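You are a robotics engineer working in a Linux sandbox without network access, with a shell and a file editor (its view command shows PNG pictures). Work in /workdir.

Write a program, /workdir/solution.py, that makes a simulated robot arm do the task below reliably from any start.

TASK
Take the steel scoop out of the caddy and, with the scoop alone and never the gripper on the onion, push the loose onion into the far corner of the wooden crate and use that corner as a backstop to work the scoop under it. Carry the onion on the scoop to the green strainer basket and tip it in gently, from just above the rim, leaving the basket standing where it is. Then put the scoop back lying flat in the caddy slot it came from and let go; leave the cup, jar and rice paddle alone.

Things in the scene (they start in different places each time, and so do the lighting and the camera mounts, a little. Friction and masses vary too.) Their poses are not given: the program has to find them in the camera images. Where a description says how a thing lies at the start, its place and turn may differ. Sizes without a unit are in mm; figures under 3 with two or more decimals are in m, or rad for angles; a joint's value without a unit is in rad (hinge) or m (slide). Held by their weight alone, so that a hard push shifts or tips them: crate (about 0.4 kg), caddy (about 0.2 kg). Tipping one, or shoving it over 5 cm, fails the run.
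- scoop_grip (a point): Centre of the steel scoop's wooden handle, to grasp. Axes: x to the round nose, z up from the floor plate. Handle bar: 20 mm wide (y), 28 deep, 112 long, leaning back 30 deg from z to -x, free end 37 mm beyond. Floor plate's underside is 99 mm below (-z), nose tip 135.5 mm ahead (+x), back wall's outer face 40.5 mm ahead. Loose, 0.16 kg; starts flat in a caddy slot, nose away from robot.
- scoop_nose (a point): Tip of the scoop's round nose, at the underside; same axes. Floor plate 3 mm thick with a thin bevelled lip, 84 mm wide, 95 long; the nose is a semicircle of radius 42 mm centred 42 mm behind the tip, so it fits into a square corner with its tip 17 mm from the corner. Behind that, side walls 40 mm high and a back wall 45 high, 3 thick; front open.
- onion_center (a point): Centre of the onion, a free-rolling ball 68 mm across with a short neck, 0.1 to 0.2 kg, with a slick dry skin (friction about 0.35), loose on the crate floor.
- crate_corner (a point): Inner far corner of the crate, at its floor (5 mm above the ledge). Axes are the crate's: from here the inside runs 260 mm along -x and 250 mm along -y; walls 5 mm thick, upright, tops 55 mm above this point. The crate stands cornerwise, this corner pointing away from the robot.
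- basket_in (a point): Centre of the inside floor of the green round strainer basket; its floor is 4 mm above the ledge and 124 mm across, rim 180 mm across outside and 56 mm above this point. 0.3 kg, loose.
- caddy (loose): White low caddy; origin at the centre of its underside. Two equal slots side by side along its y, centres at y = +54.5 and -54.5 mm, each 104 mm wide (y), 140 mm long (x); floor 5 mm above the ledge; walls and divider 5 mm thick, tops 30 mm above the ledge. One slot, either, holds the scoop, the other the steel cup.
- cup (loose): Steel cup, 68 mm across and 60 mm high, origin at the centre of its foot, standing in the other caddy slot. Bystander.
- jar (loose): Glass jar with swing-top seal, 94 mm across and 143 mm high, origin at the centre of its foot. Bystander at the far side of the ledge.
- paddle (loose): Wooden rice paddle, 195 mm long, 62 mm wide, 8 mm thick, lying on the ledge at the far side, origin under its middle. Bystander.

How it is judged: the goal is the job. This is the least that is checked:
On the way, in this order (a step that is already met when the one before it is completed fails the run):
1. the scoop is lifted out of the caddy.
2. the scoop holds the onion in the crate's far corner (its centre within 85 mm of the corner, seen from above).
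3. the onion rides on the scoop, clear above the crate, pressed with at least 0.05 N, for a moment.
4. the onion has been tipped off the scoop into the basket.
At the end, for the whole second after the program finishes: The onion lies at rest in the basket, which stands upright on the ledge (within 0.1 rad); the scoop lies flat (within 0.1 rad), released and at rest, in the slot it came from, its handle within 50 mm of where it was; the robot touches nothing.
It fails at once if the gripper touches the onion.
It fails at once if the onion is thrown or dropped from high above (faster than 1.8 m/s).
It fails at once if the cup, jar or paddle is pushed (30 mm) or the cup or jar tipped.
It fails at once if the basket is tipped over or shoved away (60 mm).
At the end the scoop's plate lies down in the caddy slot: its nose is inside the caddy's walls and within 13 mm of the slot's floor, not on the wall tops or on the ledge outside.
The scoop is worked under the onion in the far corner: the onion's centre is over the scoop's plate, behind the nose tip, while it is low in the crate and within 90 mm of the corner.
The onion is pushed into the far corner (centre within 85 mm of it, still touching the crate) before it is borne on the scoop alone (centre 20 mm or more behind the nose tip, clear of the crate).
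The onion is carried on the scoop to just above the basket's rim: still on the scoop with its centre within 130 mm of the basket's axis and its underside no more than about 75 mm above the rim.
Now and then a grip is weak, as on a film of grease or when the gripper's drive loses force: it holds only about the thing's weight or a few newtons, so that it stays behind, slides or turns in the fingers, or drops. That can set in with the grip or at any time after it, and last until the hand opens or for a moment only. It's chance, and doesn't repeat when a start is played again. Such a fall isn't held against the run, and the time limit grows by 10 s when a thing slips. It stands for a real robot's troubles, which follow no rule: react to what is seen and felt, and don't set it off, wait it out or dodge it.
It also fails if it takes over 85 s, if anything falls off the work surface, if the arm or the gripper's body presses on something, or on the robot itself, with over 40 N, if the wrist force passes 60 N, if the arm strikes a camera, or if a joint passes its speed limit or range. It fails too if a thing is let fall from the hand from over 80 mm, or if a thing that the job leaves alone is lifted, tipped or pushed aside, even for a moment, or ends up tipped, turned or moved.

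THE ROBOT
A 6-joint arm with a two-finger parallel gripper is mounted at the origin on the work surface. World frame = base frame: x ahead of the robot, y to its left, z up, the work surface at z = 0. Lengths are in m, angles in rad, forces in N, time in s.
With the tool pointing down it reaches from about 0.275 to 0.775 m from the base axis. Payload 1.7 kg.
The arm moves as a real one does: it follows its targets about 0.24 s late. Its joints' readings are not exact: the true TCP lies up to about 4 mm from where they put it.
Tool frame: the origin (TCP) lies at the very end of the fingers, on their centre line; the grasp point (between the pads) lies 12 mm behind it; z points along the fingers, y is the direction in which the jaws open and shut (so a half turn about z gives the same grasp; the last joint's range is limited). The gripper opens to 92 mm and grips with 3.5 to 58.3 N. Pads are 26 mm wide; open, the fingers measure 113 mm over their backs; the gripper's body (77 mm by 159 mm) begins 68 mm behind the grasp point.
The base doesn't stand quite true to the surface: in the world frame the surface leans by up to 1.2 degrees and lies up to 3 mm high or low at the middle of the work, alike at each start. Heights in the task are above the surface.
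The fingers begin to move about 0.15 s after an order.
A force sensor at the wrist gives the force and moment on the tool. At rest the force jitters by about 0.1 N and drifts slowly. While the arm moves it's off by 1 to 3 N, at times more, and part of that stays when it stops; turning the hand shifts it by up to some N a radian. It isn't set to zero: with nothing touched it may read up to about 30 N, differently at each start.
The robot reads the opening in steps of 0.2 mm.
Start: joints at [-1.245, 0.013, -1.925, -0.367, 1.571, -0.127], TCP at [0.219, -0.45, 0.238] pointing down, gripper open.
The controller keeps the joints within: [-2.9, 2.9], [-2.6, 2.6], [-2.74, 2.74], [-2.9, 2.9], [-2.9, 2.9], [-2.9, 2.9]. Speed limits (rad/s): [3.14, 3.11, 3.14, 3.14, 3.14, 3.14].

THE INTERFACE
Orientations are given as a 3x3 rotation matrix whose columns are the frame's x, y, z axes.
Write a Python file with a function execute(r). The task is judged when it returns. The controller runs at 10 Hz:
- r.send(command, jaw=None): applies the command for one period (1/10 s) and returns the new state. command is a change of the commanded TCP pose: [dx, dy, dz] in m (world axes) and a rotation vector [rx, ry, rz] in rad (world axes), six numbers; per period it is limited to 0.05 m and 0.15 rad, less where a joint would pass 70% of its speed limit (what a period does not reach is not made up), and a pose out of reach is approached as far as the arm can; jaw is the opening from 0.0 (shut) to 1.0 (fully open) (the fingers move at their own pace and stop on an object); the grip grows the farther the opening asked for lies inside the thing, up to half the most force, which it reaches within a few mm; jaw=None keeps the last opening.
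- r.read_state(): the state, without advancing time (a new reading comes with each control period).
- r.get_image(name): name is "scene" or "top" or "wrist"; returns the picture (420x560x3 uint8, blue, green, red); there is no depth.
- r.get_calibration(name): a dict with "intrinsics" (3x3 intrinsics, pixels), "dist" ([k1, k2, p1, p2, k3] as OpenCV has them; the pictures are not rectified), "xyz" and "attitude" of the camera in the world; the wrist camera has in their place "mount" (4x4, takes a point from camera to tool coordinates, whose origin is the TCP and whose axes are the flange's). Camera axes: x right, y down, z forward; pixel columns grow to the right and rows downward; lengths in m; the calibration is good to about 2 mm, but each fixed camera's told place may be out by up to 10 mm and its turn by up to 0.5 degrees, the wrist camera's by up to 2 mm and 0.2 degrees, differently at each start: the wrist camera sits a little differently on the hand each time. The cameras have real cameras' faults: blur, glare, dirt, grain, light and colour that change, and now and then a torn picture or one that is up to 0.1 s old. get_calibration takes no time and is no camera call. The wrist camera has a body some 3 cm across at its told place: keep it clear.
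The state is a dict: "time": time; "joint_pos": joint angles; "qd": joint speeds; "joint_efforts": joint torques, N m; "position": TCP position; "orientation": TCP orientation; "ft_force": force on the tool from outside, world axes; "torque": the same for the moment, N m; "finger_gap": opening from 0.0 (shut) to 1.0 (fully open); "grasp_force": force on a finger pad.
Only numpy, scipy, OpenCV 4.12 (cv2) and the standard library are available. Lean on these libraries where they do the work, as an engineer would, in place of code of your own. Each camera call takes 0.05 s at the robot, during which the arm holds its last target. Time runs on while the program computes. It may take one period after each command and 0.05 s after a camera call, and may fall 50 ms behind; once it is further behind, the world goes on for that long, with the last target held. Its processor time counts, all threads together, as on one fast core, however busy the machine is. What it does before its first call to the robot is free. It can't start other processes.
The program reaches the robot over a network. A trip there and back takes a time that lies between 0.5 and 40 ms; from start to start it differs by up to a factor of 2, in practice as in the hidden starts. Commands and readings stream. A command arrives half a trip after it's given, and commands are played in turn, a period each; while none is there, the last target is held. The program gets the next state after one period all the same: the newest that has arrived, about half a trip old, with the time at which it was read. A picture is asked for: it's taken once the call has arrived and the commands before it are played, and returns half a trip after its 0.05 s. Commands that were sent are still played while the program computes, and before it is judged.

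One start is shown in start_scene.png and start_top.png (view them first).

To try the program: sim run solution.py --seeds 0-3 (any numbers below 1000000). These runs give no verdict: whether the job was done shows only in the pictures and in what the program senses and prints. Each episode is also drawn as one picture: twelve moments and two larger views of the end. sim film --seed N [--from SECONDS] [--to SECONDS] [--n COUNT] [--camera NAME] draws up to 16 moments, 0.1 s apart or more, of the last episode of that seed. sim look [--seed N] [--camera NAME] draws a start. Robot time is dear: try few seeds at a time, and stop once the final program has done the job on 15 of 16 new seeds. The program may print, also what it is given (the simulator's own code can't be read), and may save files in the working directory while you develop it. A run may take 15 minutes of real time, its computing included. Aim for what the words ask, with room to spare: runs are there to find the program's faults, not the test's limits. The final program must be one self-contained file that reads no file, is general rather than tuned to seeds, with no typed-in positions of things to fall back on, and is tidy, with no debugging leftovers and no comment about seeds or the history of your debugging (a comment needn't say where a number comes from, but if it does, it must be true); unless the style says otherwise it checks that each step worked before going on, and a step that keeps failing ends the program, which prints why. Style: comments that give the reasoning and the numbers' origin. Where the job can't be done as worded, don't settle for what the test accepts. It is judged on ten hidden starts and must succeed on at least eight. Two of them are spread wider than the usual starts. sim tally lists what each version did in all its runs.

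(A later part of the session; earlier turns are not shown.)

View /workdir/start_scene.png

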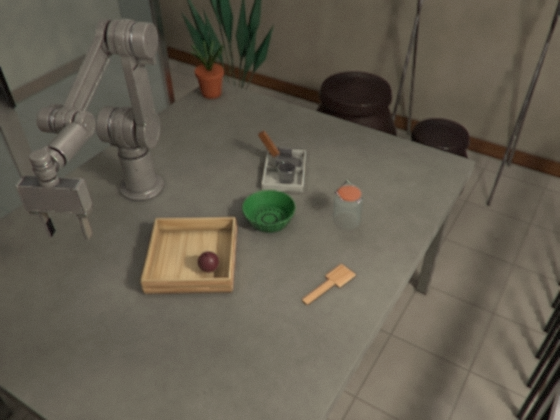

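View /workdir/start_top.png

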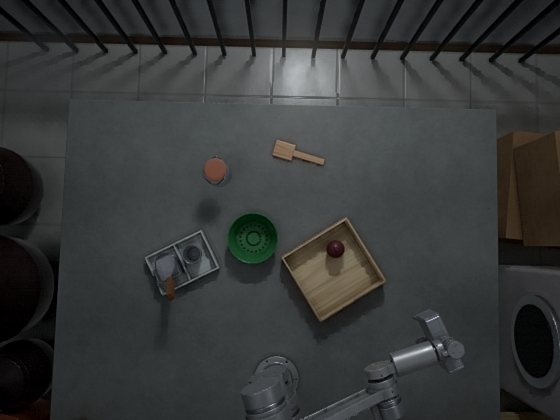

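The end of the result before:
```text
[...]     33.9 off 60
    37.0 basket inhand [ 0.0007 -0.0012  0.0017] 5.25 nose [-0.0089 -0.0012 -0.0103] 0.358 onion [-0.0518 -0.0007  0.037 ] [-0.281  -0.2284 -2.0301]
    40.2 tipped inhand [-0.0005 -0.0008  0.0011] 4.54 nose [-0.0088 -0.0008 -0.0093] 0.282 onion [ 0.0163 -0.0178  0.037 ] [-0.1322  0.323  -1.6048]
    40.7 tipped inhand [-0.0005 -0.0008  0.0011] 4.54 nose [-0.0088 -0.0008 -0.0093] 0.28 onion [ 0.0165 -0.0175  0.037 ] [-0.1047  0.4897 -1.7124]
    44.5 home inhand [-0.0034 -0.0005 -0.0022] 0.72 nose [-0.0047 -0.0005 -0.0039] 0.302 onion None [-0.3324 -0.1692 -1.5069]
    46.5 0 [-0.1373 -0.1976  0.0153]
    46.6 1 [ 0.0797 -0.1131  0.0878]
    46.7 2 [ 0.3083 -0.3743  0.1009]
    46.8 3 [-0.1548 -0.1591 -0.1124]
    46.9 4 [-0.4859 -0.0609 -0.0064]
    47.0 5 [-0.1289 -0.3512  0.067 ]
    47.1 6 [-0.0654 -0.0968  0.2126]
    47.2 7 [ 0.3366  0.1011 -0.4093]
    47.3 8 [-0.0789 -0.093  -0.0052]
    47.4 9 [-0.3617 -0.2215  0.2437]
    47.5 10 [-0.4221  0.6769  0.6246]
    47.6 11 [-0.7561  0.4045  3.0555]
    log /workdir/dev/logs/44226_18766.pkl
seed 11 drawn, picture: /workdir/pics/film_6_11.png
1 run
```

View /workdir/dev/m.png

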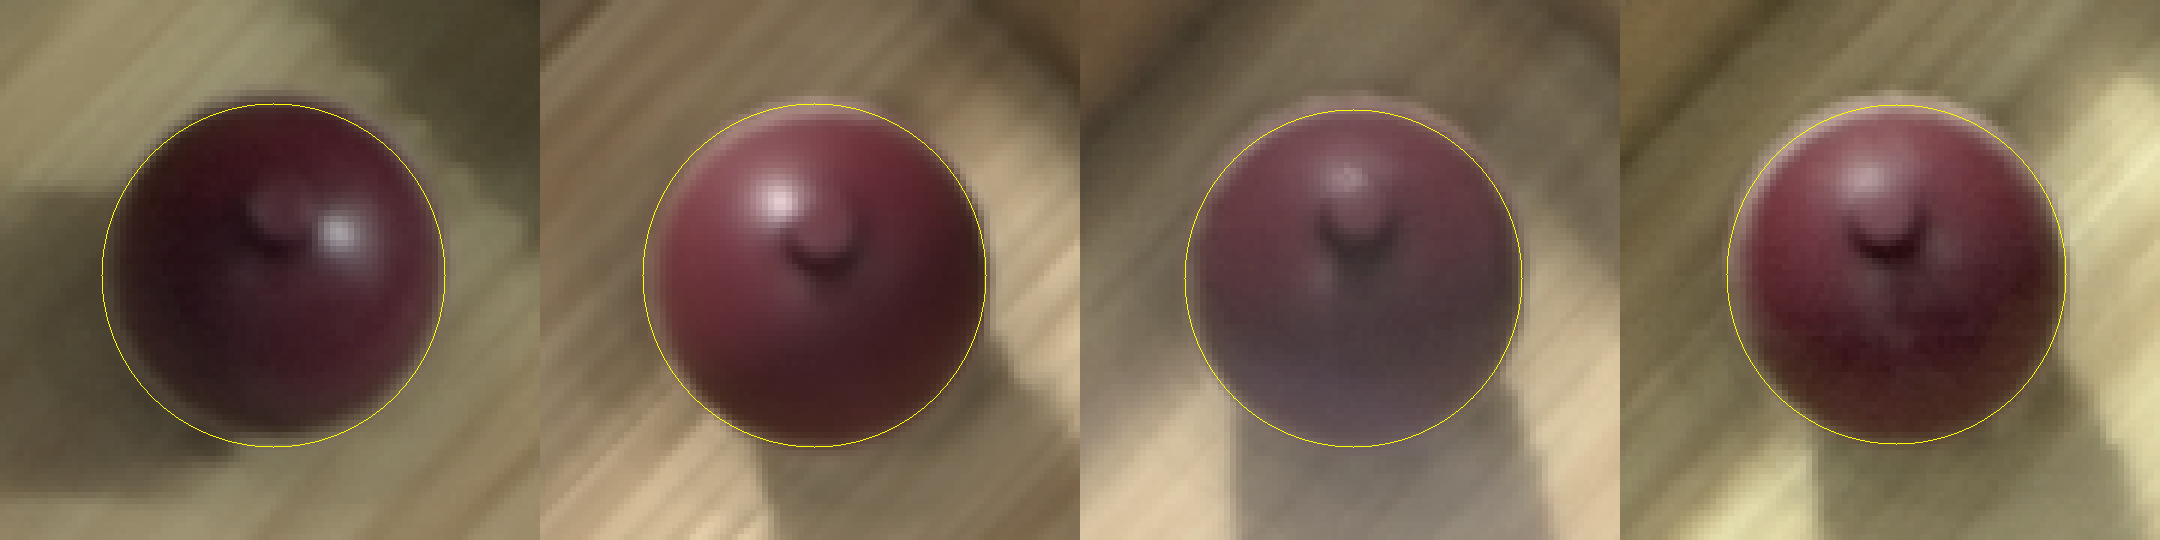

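```bash
cd /workdir; cat > dev/shots.py <<'E'
import pickle,sys,cv2,numpy as np,glob,os
f=sys.argv[1] if sys.argv[1]!='last' else max(glob.glob('dev/logs/*'),key=os.path.getmtime)
t0,t1=float(sys.argv[2]),float(sys.argv[3])
cal,log,shots=pickle.load(open(f,'rb'))
sel=[s for s in shots if t0<=s[2]['time']<=t1]
if len(sel)>16: sel=[sel[i] for i in np.linspace(0,len(sel)-1,16).astype(int)]
ims=[]
for n,im,s in sel:
    im=im.copy();cv2.putText(im,'%.1f'%s['time'],(5,410),0,.8,(0,255,255),2);ims.append(im)
while len(ims)%4: ims.append(ims[0]*0)
cv2.imwrite('dev/m.png',cv2.resize(np.vstack([np.hstack(ims[i:i+4]) for i in range(0,len(ims),4)]),None,fx=.8,fy=.8,interpolation=cv2.INTER_AREA))
E
python3 dev/shots.py last 12 60
```

View /workdir/dev/m.png

View /workdir/pics/film_6_11.png

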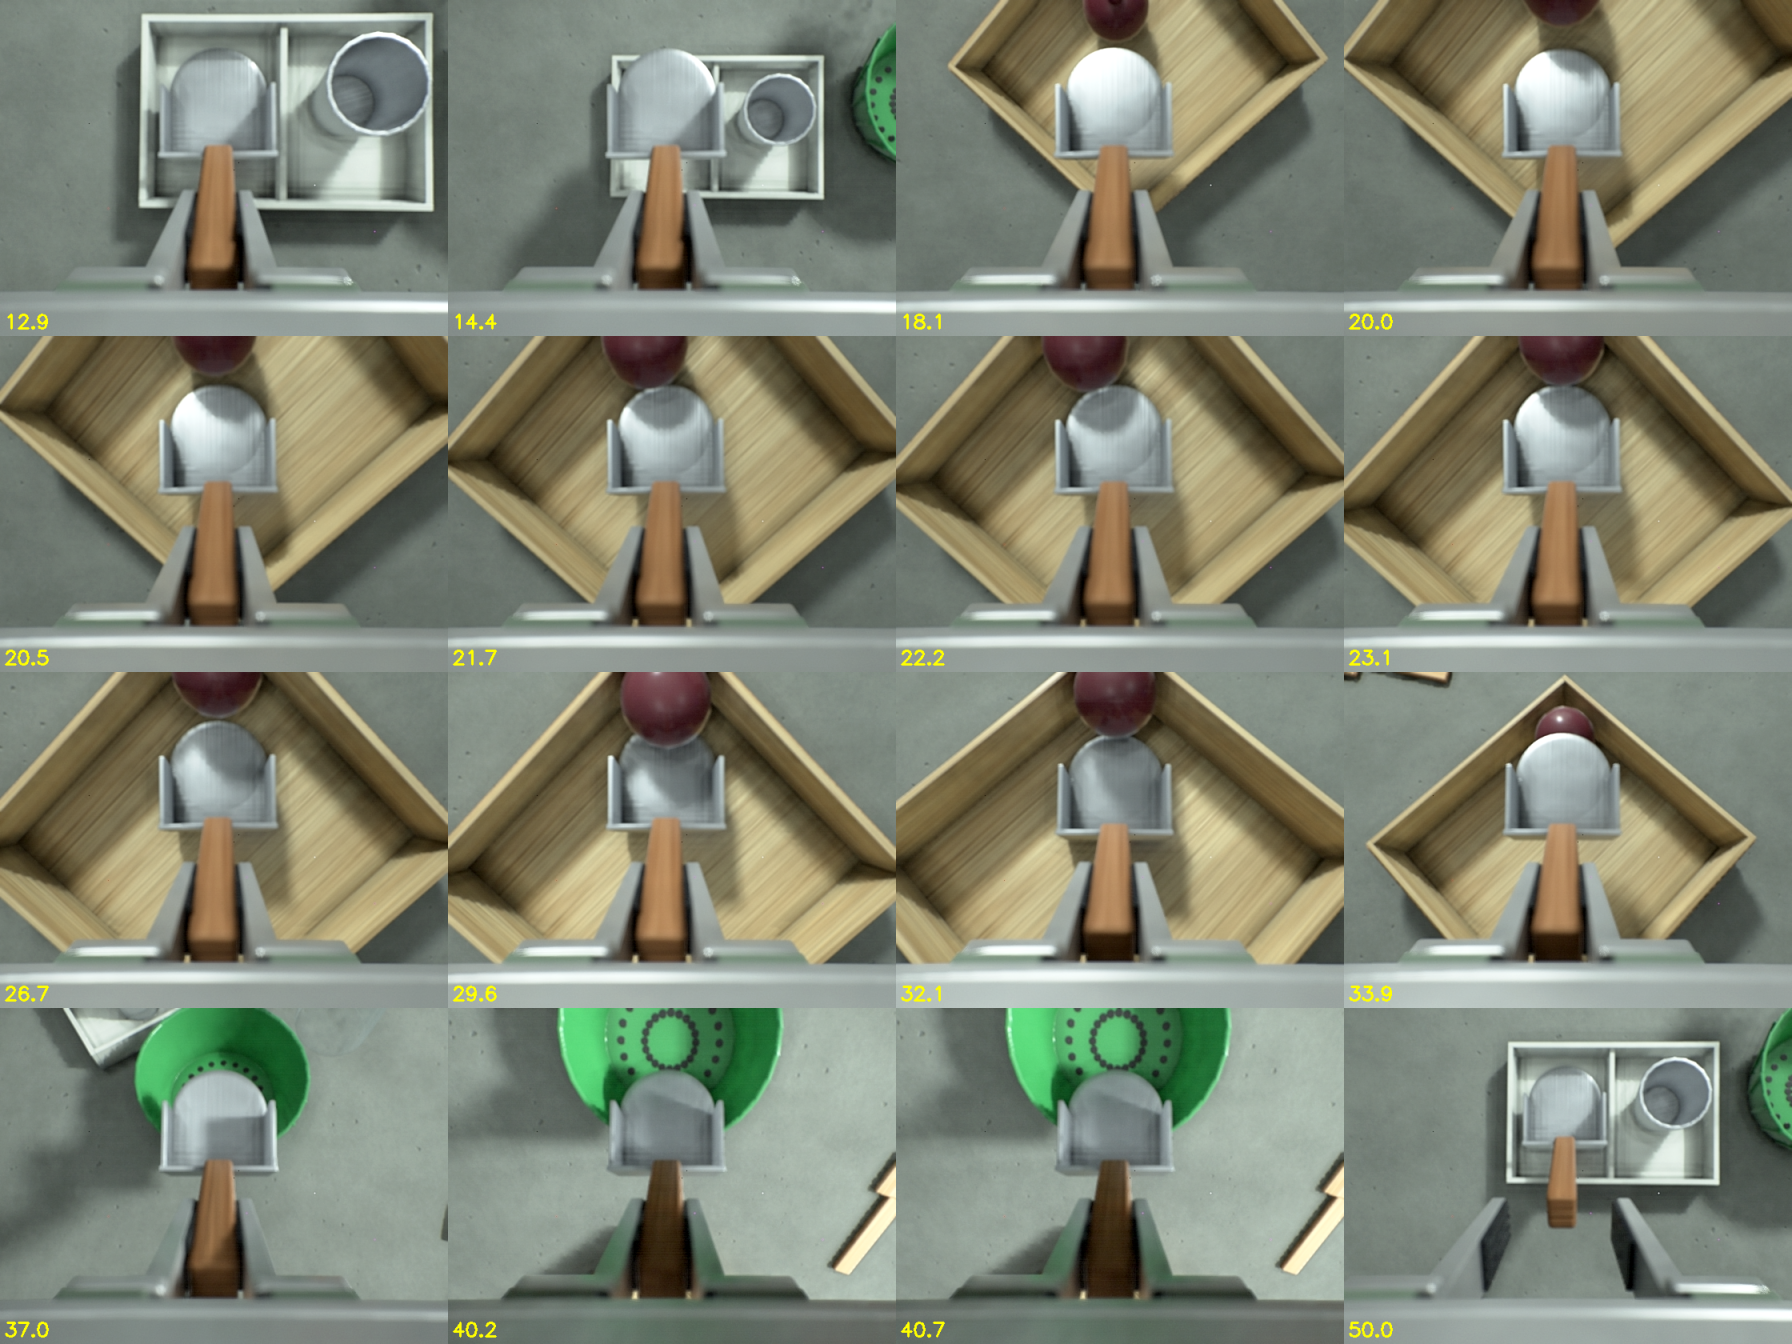

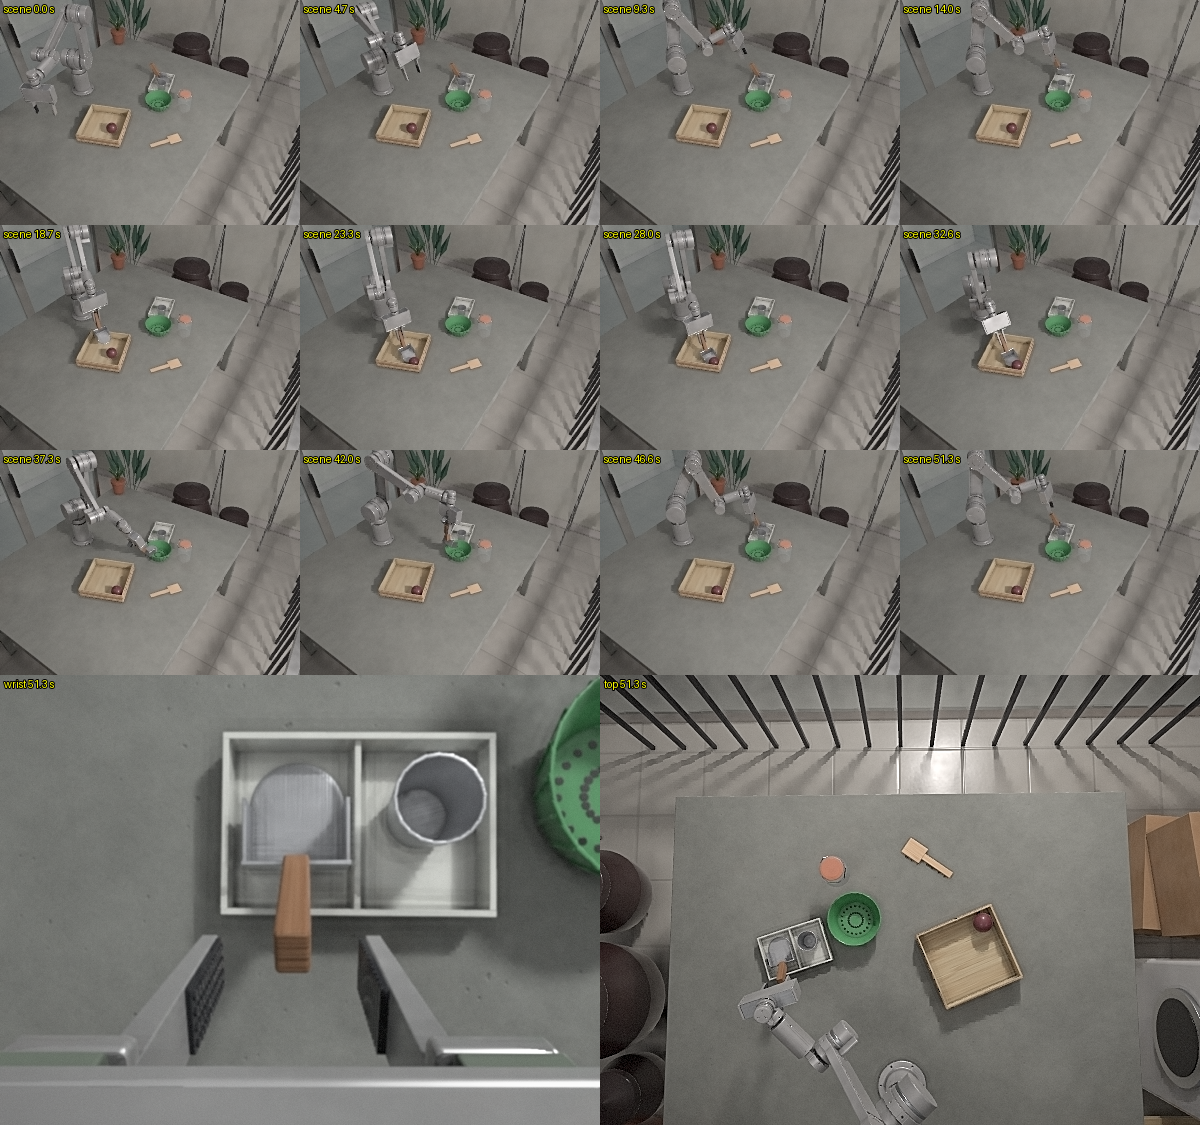

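```bash
cd /workdir; cat > dev/forces.py <<'E'
import pickle,sys,numpy as np,glob,os
np.set_printoptions(precision=3,suppress=True,linewidth=160)
f=sys.argv[1] if sys.argv[1]!='last' else max(glob.glob('dev/logs/*'),key=os.path.getmtime)
t0,t1=float(sys.argv[2]),float(sys.argv[3]);k=int(sys.argv[4]) if len(sys.argv)>4 else 1
cal,log,shots=pickle.load(open(f,'rb'))
f0=log[0][0]['ft_force']
for s,c,j in [l for l in log if t0<=l[0]['time']<=t1][::k]:
    R=s['orientation'];print('%.1f'%s['time'],s['position'],'F',s['ft_force']-f0,'Ttool',s['torque']@R,'gap %.1f grip %.1f'%(s['finger_gap']*92,s['grasp_force']))
E
python3 dev/forces.py last 11 15 2; python3 dev/forces.py last 29.5 49 2
cat > dev/t3.py <<'E'
exec(''.join(open(f).read() for f in sorted(__import__('glob').glob('parts/[a-e]_*.py'))))
import pickle,time,glob
np.set_printoptions(precision=4,suppress=True,linewidth=200)
cal,log,shots=pickle.load(open(glob.glob('dev/logs/44226_*')[0],'rb'))
def view(i):
    n,im,s=shots[i];T=pose(s['position']);T[:3,:3]=s['orientation']
    return View(im,cal[n],T@cal[n]['mount'],gripper_boxes(T,s['finger_gap']*.092)),T,s['time']
G=tool_frame(-.010*HANDLE_AXIS,0,deg(15))@pose((0,0,PAD_DEPTH));held=np.linalg.inv(G)
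crate=pose([0.5447,-0.2791,0.011],-1.18);mid=(-.13,-.125,0)
def variants():
    for name,parts in dict(wood=[(0,WOOD)],anyo=[(0,ANY)],inner=[(-.005,-BRIGHT)],innerany=[(-.005,ANY)],both=[(0,ANY),(-.005,ANY)],all=[(.002,WOOD),(0,ANY),(-.005,-BRIGHT)]).items():
        o=Outline()
        for e,c in parts:o.rectangle(-CRATE_X-.005-e,.005+e,-CRATE_Y-.005-e,.005+e,CRATE_WALL,.008,c)
        yield name,o
for i in range(len(shots)):
    if shots[i][0]!='wrist':continue
    v,T,t=view(i)
    if 3.2<t<3.4 or 18<t<20.1:
        for name,o in variants():
            F,sc=fit(v,o,resting(crate,mid),(.004,.004,.01,.01),[(T@held@B,h) for B,h in SCOOP.boxes] if t>5 else [],budget=7000);print(round(t,1),name,F[:3,3],round(sc,2))
ims=[]
for i in range(len(shots)):
    if shots[i][0]!='wrist':continue
    v,T,t=view(i)
    if t>12 and t<46:
        X,sc=fit(v,SCOOP,lambda p:T@pose([p[0],0,p[1]-PAD_DEPTH],0,p[2])@pose((0,0,PAD_DEPTH))@held,(.005,.005,.25),budget=7000)
        D=np.linalg.inv(T@held)@X;print(round(t,1),D[:3,3],np.degrees(rotvec(D[:3,:3])[1]).round(2),apply(D,NOSE)-NOSE,round(sc,3))
        im=cv2.resize(shots[i][1],None,fx=2,fy=2);P=apply(X,SCOOP.points);s=v.sees(P,[(X@B,h) for B,h in SCOOP.boxes])
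        for p in v.project(P[s]): cv2.circle(im,tuple(((p+.5)*2-.5).round().astype(int)),1,(0,255,0),-1)
        ims.append(im[60:760,370:730])
cv2.imwrite('dev/m.png',np.vstack([np.hstack(ims[:3]+ims[8:10]),np.hstack([ims[i] for i in(10,12,13,15,17)])]))
E
python3 dev/t3.py
```

View /workdir/dev/m.png

```text
11.1 [0.372 0.385 0.077] F [ 0.04  -0.244  0.282] Ttool [-0.032 -0.188 -0.062] gap 59.9 grip 0.0
11.3 [0.372 0.385 0.077] F [ 0.263 -0.051  0.18 ] Ttool [-0.018 -0.177 -0.052] gap 59.9 grip 0.0
11.5 [0.372 0.385 0.077] F [ 0.225 -0.102  0.254] Ttool [-0.012 -0.173 -0.052] gap 57.0 grip 0.0
11.7 [0.372 0.385 0.077] F [0.275 0.048 0.675] Ttool [-0.109 -0.197 -0.086] gap 20.0 grip 29.0
11.9 [0.372 0.385 0.077] F [-0.123 -0.133  0.715] Ttool [-0.108 -0.208 -0.085] gap 20.0 grip 29.0
12.1 [0.372 0.385 0.077] F [ 0.01  -0.055  0.768] Ttool [-0.102 -0.209 -0.076] gap 20.0 grip 29.0
12.3 [0.372 0.385 0.077] F [-0.019 -0.13   0.768] Ttool [-0.112 -0.214 -0.066] gap 20.0 grip 29.0
12.5 [0.372 0.385 0.077] F [ 0.089 -0.112  0.904] Ttool [-0.108 -0.225 -0.062] gap 20.0 grip 29.0
12.7 [0.372 0.385 0.077] F [-0.066 -0.205  0.617] Ttool [-0.115 -0.212 -0.07 ] gap 20.0 grip 29.0
13.0 [0.372 0.385 0.077] F [ 0.057 -0.124  0.824] Ttool [-0.1   -0.201 -0.071] gap 20.0 grip 29.0
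13.2 [0.371 0.384 0.077] F [ 0.01  -0.121 -1.233] Ttool [-0.046 -0.247 -0.073] gap 20.0 grip 28.9
13.4 [0.372 0.385 0.094] F [ 0.914  1.009 -1.855] Ttool [-0.024 -0.334 -0.049] gap 20.0 grip 28.9
13.6 [0.372 0.384 0.119] F [-0.471 -1.116 -0.331] Ttool [-0.035 -0.358 -0.065] gap 20.0 grip 28.9
13.8 [0.372 0.385 0.145] F [-0.686  0.696 -0.529] Ttool [-0.031 -0.331 -0.048] gap 20.0 grip 28.9
14.0 [0.372 0.385 0.158] F [ 0.555  0.408 -1.574] Ttool [-0.026 -0.327 -0.068] gap 20.0 grip 28.9
14.2 [0.372 0.384 0.16 ] F [-0.016  0.031 -1.627] Ttool [-0.039 -0.347 -0.067] gap 20.0 grip 28.9
14.4 [0.372 0.385 0.161] F [ 0.048  0.567 -1.633] Ttool [-0.045 -0.341 -0.066] gap 20.0 grip 28.9
14.6 [0.372 0.385 0.162] F [ 0.326  0.537 -1.596] Ttool [ 0.002 -0.363 -0.061] gap 20.0 grip 28.9
14.8 [0.371 0.379 0.163] F [ 0.588  1.877 -1.462] Ttool [-0.019 -0.313 -0.059] gap 20.0 grip 28.9
29.6 [ 0.42  -0.228  0.1  ] F [-1.207  0.377 -3.679] Ttool [-0.027 -0.874 -0.028] gap 20.0 grip 29.1
29.8 [ 0.421 -0.228  0.1  ] F [-0.933  1.073 -3.822] Ttool [ 0.014 -0.881 -0.017] gap 20.0 grip 29.1
30.0 [ 0.421 -0.227  0.1  ] F [-1.353  0.369 -3.035] Ttool [-0.132 -0.821  0.02 ] gap 20.0 grip 29.1
30.2 [ 0.417 -0.224  0.094] F [-0.74   0.312 -2.782] Ttool [-0.044 -0.751  0.007] gap 20.0 grip 29.1
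30.4 [ 0.413 -0.222  0.088] F [-0.637  0.894 -3.105] Ttool [ 0.01  -0.753 -0.038] gap 20.0 grip 29.1
30.6 [ 0.411 -0.222  0.087] F [-0.686  1.495 -3.821] Ttool [ 0.081 -1.031 -0.052] gap 20.0 grip 29.2
30.8 [ 0.407 -0.22   0.085] F [-1.236  0.371 -2.105] Ttool [ 0.098 -1.14  -0.072] gap 20.0 grip 29.1
31.0 [ 0.4   -0.217  0.079] F [-1.291  0.259  0.875] Ttool [-0.031 -0.929 -0.145] gap 20.0 grip 29.2
31.2 [ 0.397 -0.216  0.078] F [-1.482  1.093 -2.485] Ttool [-0.063 -1.239 -0.053] gap 20.0 grip 29.1
31.4 [ 0.396 -0.217  0.08 ] F [-1.281  0.821 -3.414] Ttool [ 0.122 -1.254 -0.06 ] gap 20.0 grip 29.2
31.6 [ 0.396 -0.217  0.08 ] F [-0.967  0.976 -3.15 ] Ttool [ 0.088 -1.226 -0.04 ] gap 20.0 grip 29.1
31.9 [ 0.395 -0.217  0.08 ] F [-0.653  0.614 -3.138] Ttool [ 0.029 -1.107 -0.04 ] gap 20.0 grip 29.1
32.2 [ 0.395 -0.217  0.079] F [-0.464  0.365 -2.783] Ttool [-0.031 -1.028 -0.032] gap 20.0 grip 29.1
32.4 [ 0.394 -0.217  0.079] F [-0.53   0.145 -3.248] Ttool [ 0.002 -1.083 -0.025] gap 20.0 grip 29.1
32.6 [ 0.392 -0.216  0.089] F [-1.537  0.642 -4.257] Ttool [ 0.012 -1.231 -0.027] gap 20.0 grip 29.1
32.8 [ 0.39  -0.215  0.106] F [-2.159  0.676 -3.573] Ttool [-0.018 -1.215 -0.029] gap 20.0 grip 29.1
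33.0 [ 0.386 -0.214  0.127] F [-0.153 -0.039 -2.454] Ttool [ 0.007 -0.519 -0.006] gap 20.0 grip 29.1
33.2 [ 0.383 -0.212  0.146] F [ 0.729  1.034 -1.023] Ttool [-0.001 -0.525 -0.027] gap 20.0 grip 29.1
33.4 [ 0.38  -0.211  0.159] F [-0.243  1.066 -0.822] Ttool [ 0.012 -0.526 -0.027] gap 20.0 grip 29.1
33.6 [ 0.379 -0.211  0.162] F [-0.095 -0.136 -1.435] Ttool [-0.01  -0.527 -0.01 ] gap 20.0 grip 29.1
33.8 [ 0.379 -0.21   0.161] F [-0.144  0.229 -1.6  ] Ttool [-0.008 -0.527 -0.03 ] gap 20.0 grip 29.1
34.0 [ 0.379 -0.21   0.162] F [ 0.019 -0.022 -1.468] Ttool [-0.008 -0.518 -0.015] gap 20.0 grip 29.1
34.2 [ 0.377 -0.209  0.162] F [-0.922 -0.46  -1.426] Ttool [-0.008 -0.512 -0.022] gap 20.0 grip 29.1
34.4 [ 0.374 -0.203  0.161] F [-0.774  0.564 -1.537] Ttool [-0.022 -0.53  -0.014] gap 20.0 grip 29.1
34.6 [ 0.377 -0.195  0.16 ] F [-1.272  0.094 -1.755] Ttool [-0.005 -0.54  -0.033] gap 20.0 grip 29.1
34.8 [ 0.384 -0.186  0.158] F [ 0.722 -0.114 -0.934] Ttool [-0.048 -0.53  -0.045] gap 20.0 grip 29.1
35.0 [ 0.396 -0.172  0.157] F [ 0.228  1.359 -1.765] Ttool [-0.027 -0.526 -0.043] gap 20.0 grip 29.1
35.2 [ 0.413 -0.153  0.156] F [-0.097  1.585 -1.913] Ttool [-0.032 -0.533 -0.038] gap 20.0 grip 29.1
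35.4 [ 0.432 -0.129  0.155] F [-1.114 -0.282 -3.35 ] Ttool [-0.016 -0.549 -0.059] gap 20.0 grip 29.1
35.6 [ 0.452 -0.101  0.156] F [-1.038 -0.335 -0.222] Ttool [-0.021 -0.529 -0.059] gap 20.0 grip 29.1
35.8 [ 0.471 -0.072  0.155] F [ 0.128 -1.464  0.368] Ttool [-0.036 -0.547 -0.063] gap 20.0 grip 29.1
36.0 [ 0.486 -0.045  0.154] F [ 0.659 -0.355 -1.144] Ttool [-0.027 -0.544 -0.06 ] gap 20.0 grip 29.1
36.2 [ 0.498 -0.022  0.153] F [-0.039 -0.486 -0.008] Ttool [-0.008 -0.544 -0.069] gap 20.0 grip 29.1
36.4 [ 0.505 -0.006  0.153] F [-0.017  1.269 -2.032] Ttool [-0.026 -0.54  -0.052] gap 20.0 grip 29.2
36.6 [0.509 0.003 0.151] F [ 0.46   0.042 -1.862] Ttool [-0.041 -0.551 -0.048] gap 20.0 grip 29.1
36.8 [0.51  0.006 0.151] F [ 0.024 -0.487 -1.68 ] Ttool [-0.014 -0.563 -0.054] gap 20.0 grip 29.1
37.1 [0.51  0.006 0.151] F [ 0.044 -0.198 -1.642] Ttool [-0.016 -0.58  -0.062] gap 20.0 grip 29.1
37.3 [0.509 0.007 0.15 ] F [-0.35   0.456 -1.107] Ttool [-0.012 -0.582 -0.044] gap 20.0 grip 29.2
37.5 [0.511 0.013 0.149] F [ 0.206 -0.826 -2.668] Ttool [-0.029 -0.458 -0.061] gap 20.0 grip 29.1
37.7 [0.512 0.019 0.15 ] F [ 0.086  0.614 -2.227] Ttool [-0.022 -0.374 -0.069] gap 20.0 grip 29.1
37.9 [0.513 0.02  0.151] F [-0.182 -0.071 -1.128] Ttool [-0.005 -0.357 -0.056] gap 20.0 grip 29.1
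38.1 [0.514 0.021 0.152] F [-0.757  0.357 -1.938] Ttool [-0.018 -0.339 -0.053] gap 20.0 grip 29.1
38.3 [0.515 0.025 0.154] F [ 0.511  0.557 -2.176] Ttool [-0.022 -0.295 -0.063] gap 20.0 grip 29.2
38.5 [0.516 0.029 0.157] F [ 0.207  1.016 -1.624] Ttool [-0.017 -0.237 -0.038] gap 20.0 grip 29.2
38.7 [0.518 0.035 0.161] F [ 0.341 -0.766 -1.818] Ttool [-0.016 -0.187 -0.045] gap 20.0 grip 29.2
38.9 [0.52  0.041 0.165] F [ 0.69   0.628 -2.12 ] Ttool [-0.025 -0.105 -0.061] gap 20.0 grip 29.2
39.1 [0.521 0.047 0.166] F [ 0.563 -0.952 -0.713] Ttool [-0.02  -0.039 -0.048] gap 20.0 grip 29.1
39.3 [0.522 0.053 0.166] F [ 0.334  1.01  -0.466] Ttool [-0.018  0.021 -0.061] gap 20.0 grip 29.2
39.5 [0.523 0.058 0.167] F [ 0.775  1.029 -1.663] Ttool [-0.023  0.064 -0.047] gap 20.0 grip 29.2
39.7 [0.524 0.061 0.167] F [-0.258  0.827 -0.928] Ttool [-0.018  0.102 -0.059] gap 20.0 grip 29.1
39.9 [0.524 0.063 0.168] F [-0.274  0.163 -1.506] Ttool [-0.015  0.106 -0.063] gap 20.0 grip 29.1
40.1 [0.525 0.063 0.168] F [ 0.183  0.35  -1.496] Ttool [-0.027  0.104 -0.046] gap 20.0 grip 29.1
40.4 [0.525 0.063 0.168] F [ 0.025  0.314 -1.519] Ttool [-0.017  0.111 -0.058] gap 20.0 grip 29.1
40.6 [0.525 0.063 0.168] F [ 0.124  0.587 -1.606] Ttool [-0.022  0.11  -0.069] gap 20.0 grip 29.1
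40.8 [0.525 0.063 0.168] F [ 0.195  0.33  -1.566] Ttool [-0.028  0.099 -0.056] gap 20.0 grip 29.1
41.0 [0.524 0.063 0.168] F [ 0.362  0.427 -1.657] Ttool [-0.029  0.108 -0.058] gap 20.0 grip 29.1
41.2 [0.524 0.063 0.182] F [-0.477  0.719 -0.857] Ttool [-0.027  0.105 -0.041] gap 20.0 grip 29.1
41.4 [0.525 0.063 0.204] F [ 0.894  1.23  -1.784] Ttool [-0.011  0.112 -0.044] gap 20.0 grip 29.2
41.6 [0.525 0.063 0.221] F [ 0.526 -0.503 -1.537] Ttool [-0.03   0.104 -0.05 ] gap 20.0 grip 29.1
41.8 [0.524 0.064 0.227] F [-0.218 -0.018 -2.222] Ttool [-0.014  0.082 -0.043] gap 20.0 grip 29.1
42.0 [0.517 0.073 0.226] F [ 0.34   1.121 -2.6  ] Ttool [-0.052  0.073 -0.056] gap 20.0 grip 29.2
42.2 [0.505 0.089 0.222] F [ 0.82   1.142 -2.437] Ttool [-0.036  0.053 -0.059] gap 20.0 grip 29.1
42.4 [0.486 0.114 0.217] F [ 1.883  0.817 -1.178] Ttool [-0.019  0.017 -0.059] gap 20.0 grip 29.1
42.6 [0.461 0.144 0.21 ] F [ 0.547 -1.32  -1.668] Ttool [ 0.014 -0.035 -0.065] gap 20.0 grip 29.1
42.8 [0.432 0.179 0.201] F [-1.609  1.799 -1.584] Ttool [ 0.033 -0.091 -0.067] gap 20.0 grip 29.1
43.0 [0.401 0.215 0.192] F [-2.255  0.95  -0.614] Ttool [ 0.054 -0.176 -0.059] gap 20.0 grip 29.1
43.2 [0.378 0.254 0.186] F [ 0.285  0.213 -0.395] Ttool [ 0.017 -0.267 -0.068] gap 20.0 grip 29.1
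43.4 [0.37  0.297 0.176] F [-2.11  -0.707 -2.815] Ttool [ 0.031 -0.298 -0.073] gap 20.0 grip 29.1
43.6 [0.369 0.338 0.17 ] F [-1.138 -1.144 -1.376] Ttool [ 0.009 -0.274 -0.072] gap 20.0 grip 29.1
43.8 [0.37  0.367 0.165] F [-0.844 -0.222 -1.419] Ttool [ 0.01  -0.313 -0.063] gap 20.0 grip 29.2
44.0 [0.371 0.38  0.163] F [-0.148  0.851 -1.929] Ttool [ 0.004 -0.322 -0.061] gap 20.0 grip 29.1
44.2 [0.372 0.384 0.162] F [ 0.072 -0.269 -1.193] Ttool [-0.019 -0.309 -0.061] gap 20.0 grip 29.1
44.4 [0.372 0.384 0.162] F [-0.168  0.009 -1.421] Ttool [-0.022 -0.316 -0.056] gap 20.0 grip 29.1
44.7 [0.372 0.385 0.161] F [-0.189  0.052 -1.313] Ttool [-0.024 -0.346 -0.054] gap 20.0 grip 29.1
44.9 [0.373 0.386 0.158] F [ 0.632 -0.46  -1.415] Ttool [-0.021 -0.312 -0.038] gap 20.0 grip 29.2
45.1 [0.372 0.385 0.142] F [ 0.24   0.619 -0.272] Ttool [-0.029 -0.346 -0.068] gap 20.0 grip 29.1
45.3 [0.372 0.385 0.121] F [-0.1   -0.367  0.568] Ttool [-0.021 -0.334 -0.048] gap 20.0 grip 29.1
45.5 [0.372 0.385 0.101] F [ 1.091 -0.366 -0.245] Ttool [-0.014 -0.342 -0.054] gap 20.0 grip 29.1
45.7 [0.372 0.385 0.087] F [ 0.257 -0.41  -1.746] Ttool [-0.034 -0.324 -0.051] gap 20.0 grip 29.1
45.9 [0.373 0.385 0.085] F [-1.042 -0.201  4.416] Ttool [-0.067  0.302 -0.073] gap 20.0 grip 29.1
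46.1 [0.372 0.385 0.084] F [-1.091  0.098  4.655] Ttool [ 0.008  0.315 -0.098] gap 20.0 grip 29.1
46.3 [0.372 0.385 0.083] F [-0.935  0.03   4.219] Ttool [ 0.047  0.321 -0.104] gap 20.0 grip 29.2
46.5 [0.372 0.385 0.083] F [-1.209 -0.201  4.394] Ttool [ 0.003  0.302 -0.077] gap 20.0 grip 29.1
46.7 [0.372 0.385 0.082] F [-0.764 -0.378  4.48 ] Ttool [-0.044  0.312 -0.082] gap 20.0 grip 29.2
46.9 [0.372 0.385 0.081] F [-1.558 -0.065  4.373] Ttool [-0.047  0.336 -0.081] gap 20.0 grip 29.2
47.1 [0.372 0.385 0.08 ] F [-1.137 -0.1    4.592] Ttool [-0.067  0.322 -0.093] gap 20.0 grip 29.2
47.3 [0.372 0.385 0.078] F [-1.151 -0.097  4.374] Ttool [-0.078  0.285 -0.078] gap 20.0 grip 29.2
47.5 [0.372 0.385 0.077] F [-1.494  0.673  5.004] Ttool [-0.118  0.271 -0.108] gap 20.0 grip 29.2
47.7 [0.372 0.385 0.077] F [-2.215 -0.385  9.977] Ttool [-0.404  0.255 -0.1  ] gap 20.0 grip 29.2
47.9 [0.371 0.384 0.075] F [ 0.719  0.451 -0.019] Ttool [-0.045 -0.186 -0.05 ] gap 44.5 grip 0.0
48.1 [0.371 0.384 0.075] F [0.161 0.188 0.256] Ttool [-0.021 -0.163 -0.067] gap 59.7 grip 0.0
48.3 [0.371 0.384 0.075] F [0.133 0.36  0.304] Ttool [-0.025 -0.175 -0.076] gap 59.9 grip 0.0
48.5 [0.371 0.384 0.075] F [0.14  0.199 0.21 ] Ttool [-0.013 -0.183 -0.051] gap 59.9 grip 0.0
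48.7 [0.371 0.384 0.076] F [ 0.071 -0.415  0.029] Ttool [-0.01  -0.172 -0.041] gap 59.9 grip 0.0
48.9 [0.368 0.383 0.09 ] F [0.755 0.122 0.04 ] Ttool [-0.03  -0.175 -0.068] gap 59.9 grip 0.0
3.2 wood [ 0.5442 -0.2796  0.0108] 0.42
3.2 anyo [ 0.5461 -0.281   0.0046] 0.44
3.2 inner [ 0.5466 -0.2802 -0.0002] 0.3
3.2 innerany [ 0.5413 -0.2785  0.0102] 0.51
3.2 both [ 0.5427 -0.2791  0.0096] 0.39
3.2 all [ 0.5452 -0.2806  0.0039] 0.37
3.3 wood [ 0.5441 -0.2799  0.0115] 0.42
3.3 anyo [ 0.5461 -0.281   0.0046] 0.44
3.3 inner [ 0.5466 -0.2802 -0.0002] 0.3
3.3 innerany [ 0.5413 -0.2785  0.0102] 0.51
3.3 both [ 0.5428 -0.2789  0.0096] 0.39
3.3 all [ 0.5452 -0.2806  0.0039] 0.37
18.1 wood [ 0.5457 -0.28    0.0073] 0.44
18.1 anyo [ 0.5463 -0.2817  0.0046] 0.45
18.1 inner [ 0.5477 -0.2796  0.0011] 0.22
18.1 innerany [ 0.5425 -0.2791  0.0091] 0.48
18.1 both [ 0.5458 -0.282   0.0038] 0.36
18.1 all [ 0.5459 -0.2813  0.0032] 0.35
20.0 wood [ 0.5447 -0.2809  0.0043] 0.45
20.0 anyo [ 0.5455 -0.2812  0.003 ] 0.48
20.0 inner [ 0.5468 -0.28    0.0006] 0.18
20.0 innerany [ 0.5416 -0.2793  0.0069] 0.49
20.0 both [ 0.5457 -0.2815  0.0027] 0.36
20.0 all [ 0.5457 -0.2813  0.0021] 0.35
12.9 [ 0.0003  0.     -0.0009] 0.29 [-0.0001 -0.     -0.0016] 0.309
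14.4 [ 0.0001  0.     -0.0009] 0.42 [-0.0006  0.     -0.0019] 0.282
18.1 [ 0.0008  0.     -0.0023] 0.02 [ 0.0007  0.     -0.0023] 0.342
20.0 [ 0.0012  0.     -0.0014] 0.64 [ 0.     -0.     -0.0029] 0.329
20.5 [ 0.0012  0.     -0.0014] 0.64 [ 0.      0.     -0.0029] 0.323
21.1 [ 0.0012 -0.     -0.0014] 0.64 [ 0.     -0.     -0.0029] 0.317
21.7 [ 0.0012  0.     -0.0016] 0.64 [ 0.0001  0.     -0.0031] 0.32
22.2 [ 0.0018 -0.      0.0008] 1.44 [-0.0007 -0.     -0.0026] 0.319
23.1 [ 0.0007 -0.     -0.0015] 0.38 [ 0.0001 -0.     -0.0023] 0.334
26.7 [ 0.0019 -0.      0.0013] 1.43 [-0.0006 -0.     -0.002 ] 0.336
29.6 [ 0.0007 -0.      0.0009] 0.51 [-0.0002 -0.     -0.0003] 0.309
31.7 [0.0019 0.     0.002 ] 5.95 [-0.009  -0.     -0.0115] 0.316
32.1 [0.002  0.     0.0026] 5.9 [-0.0089  0.     -0.0108] 0.314
33.9 [-0.0002 -0.      0.0014] 4.57 [-0.0086 -0.     -0.009 ] 0.391
37.0 [0.0002 0.     0.0018] 5.02 [-0.0089 -0.     -0.0097] 0.327
40.2 [ 0.0002 -0.      0.0012] 4.89 [-0.0087 -0.     -0.01  ] 0.267
40.7 [0.0002 0.     0.0012] 4.89 [-0.0087  0.     -0.01  ] 0.266
44.5 [-0.003   0.     -0.0041] 0.99 [-0.0048  0.     -0.0064] 0.291
```

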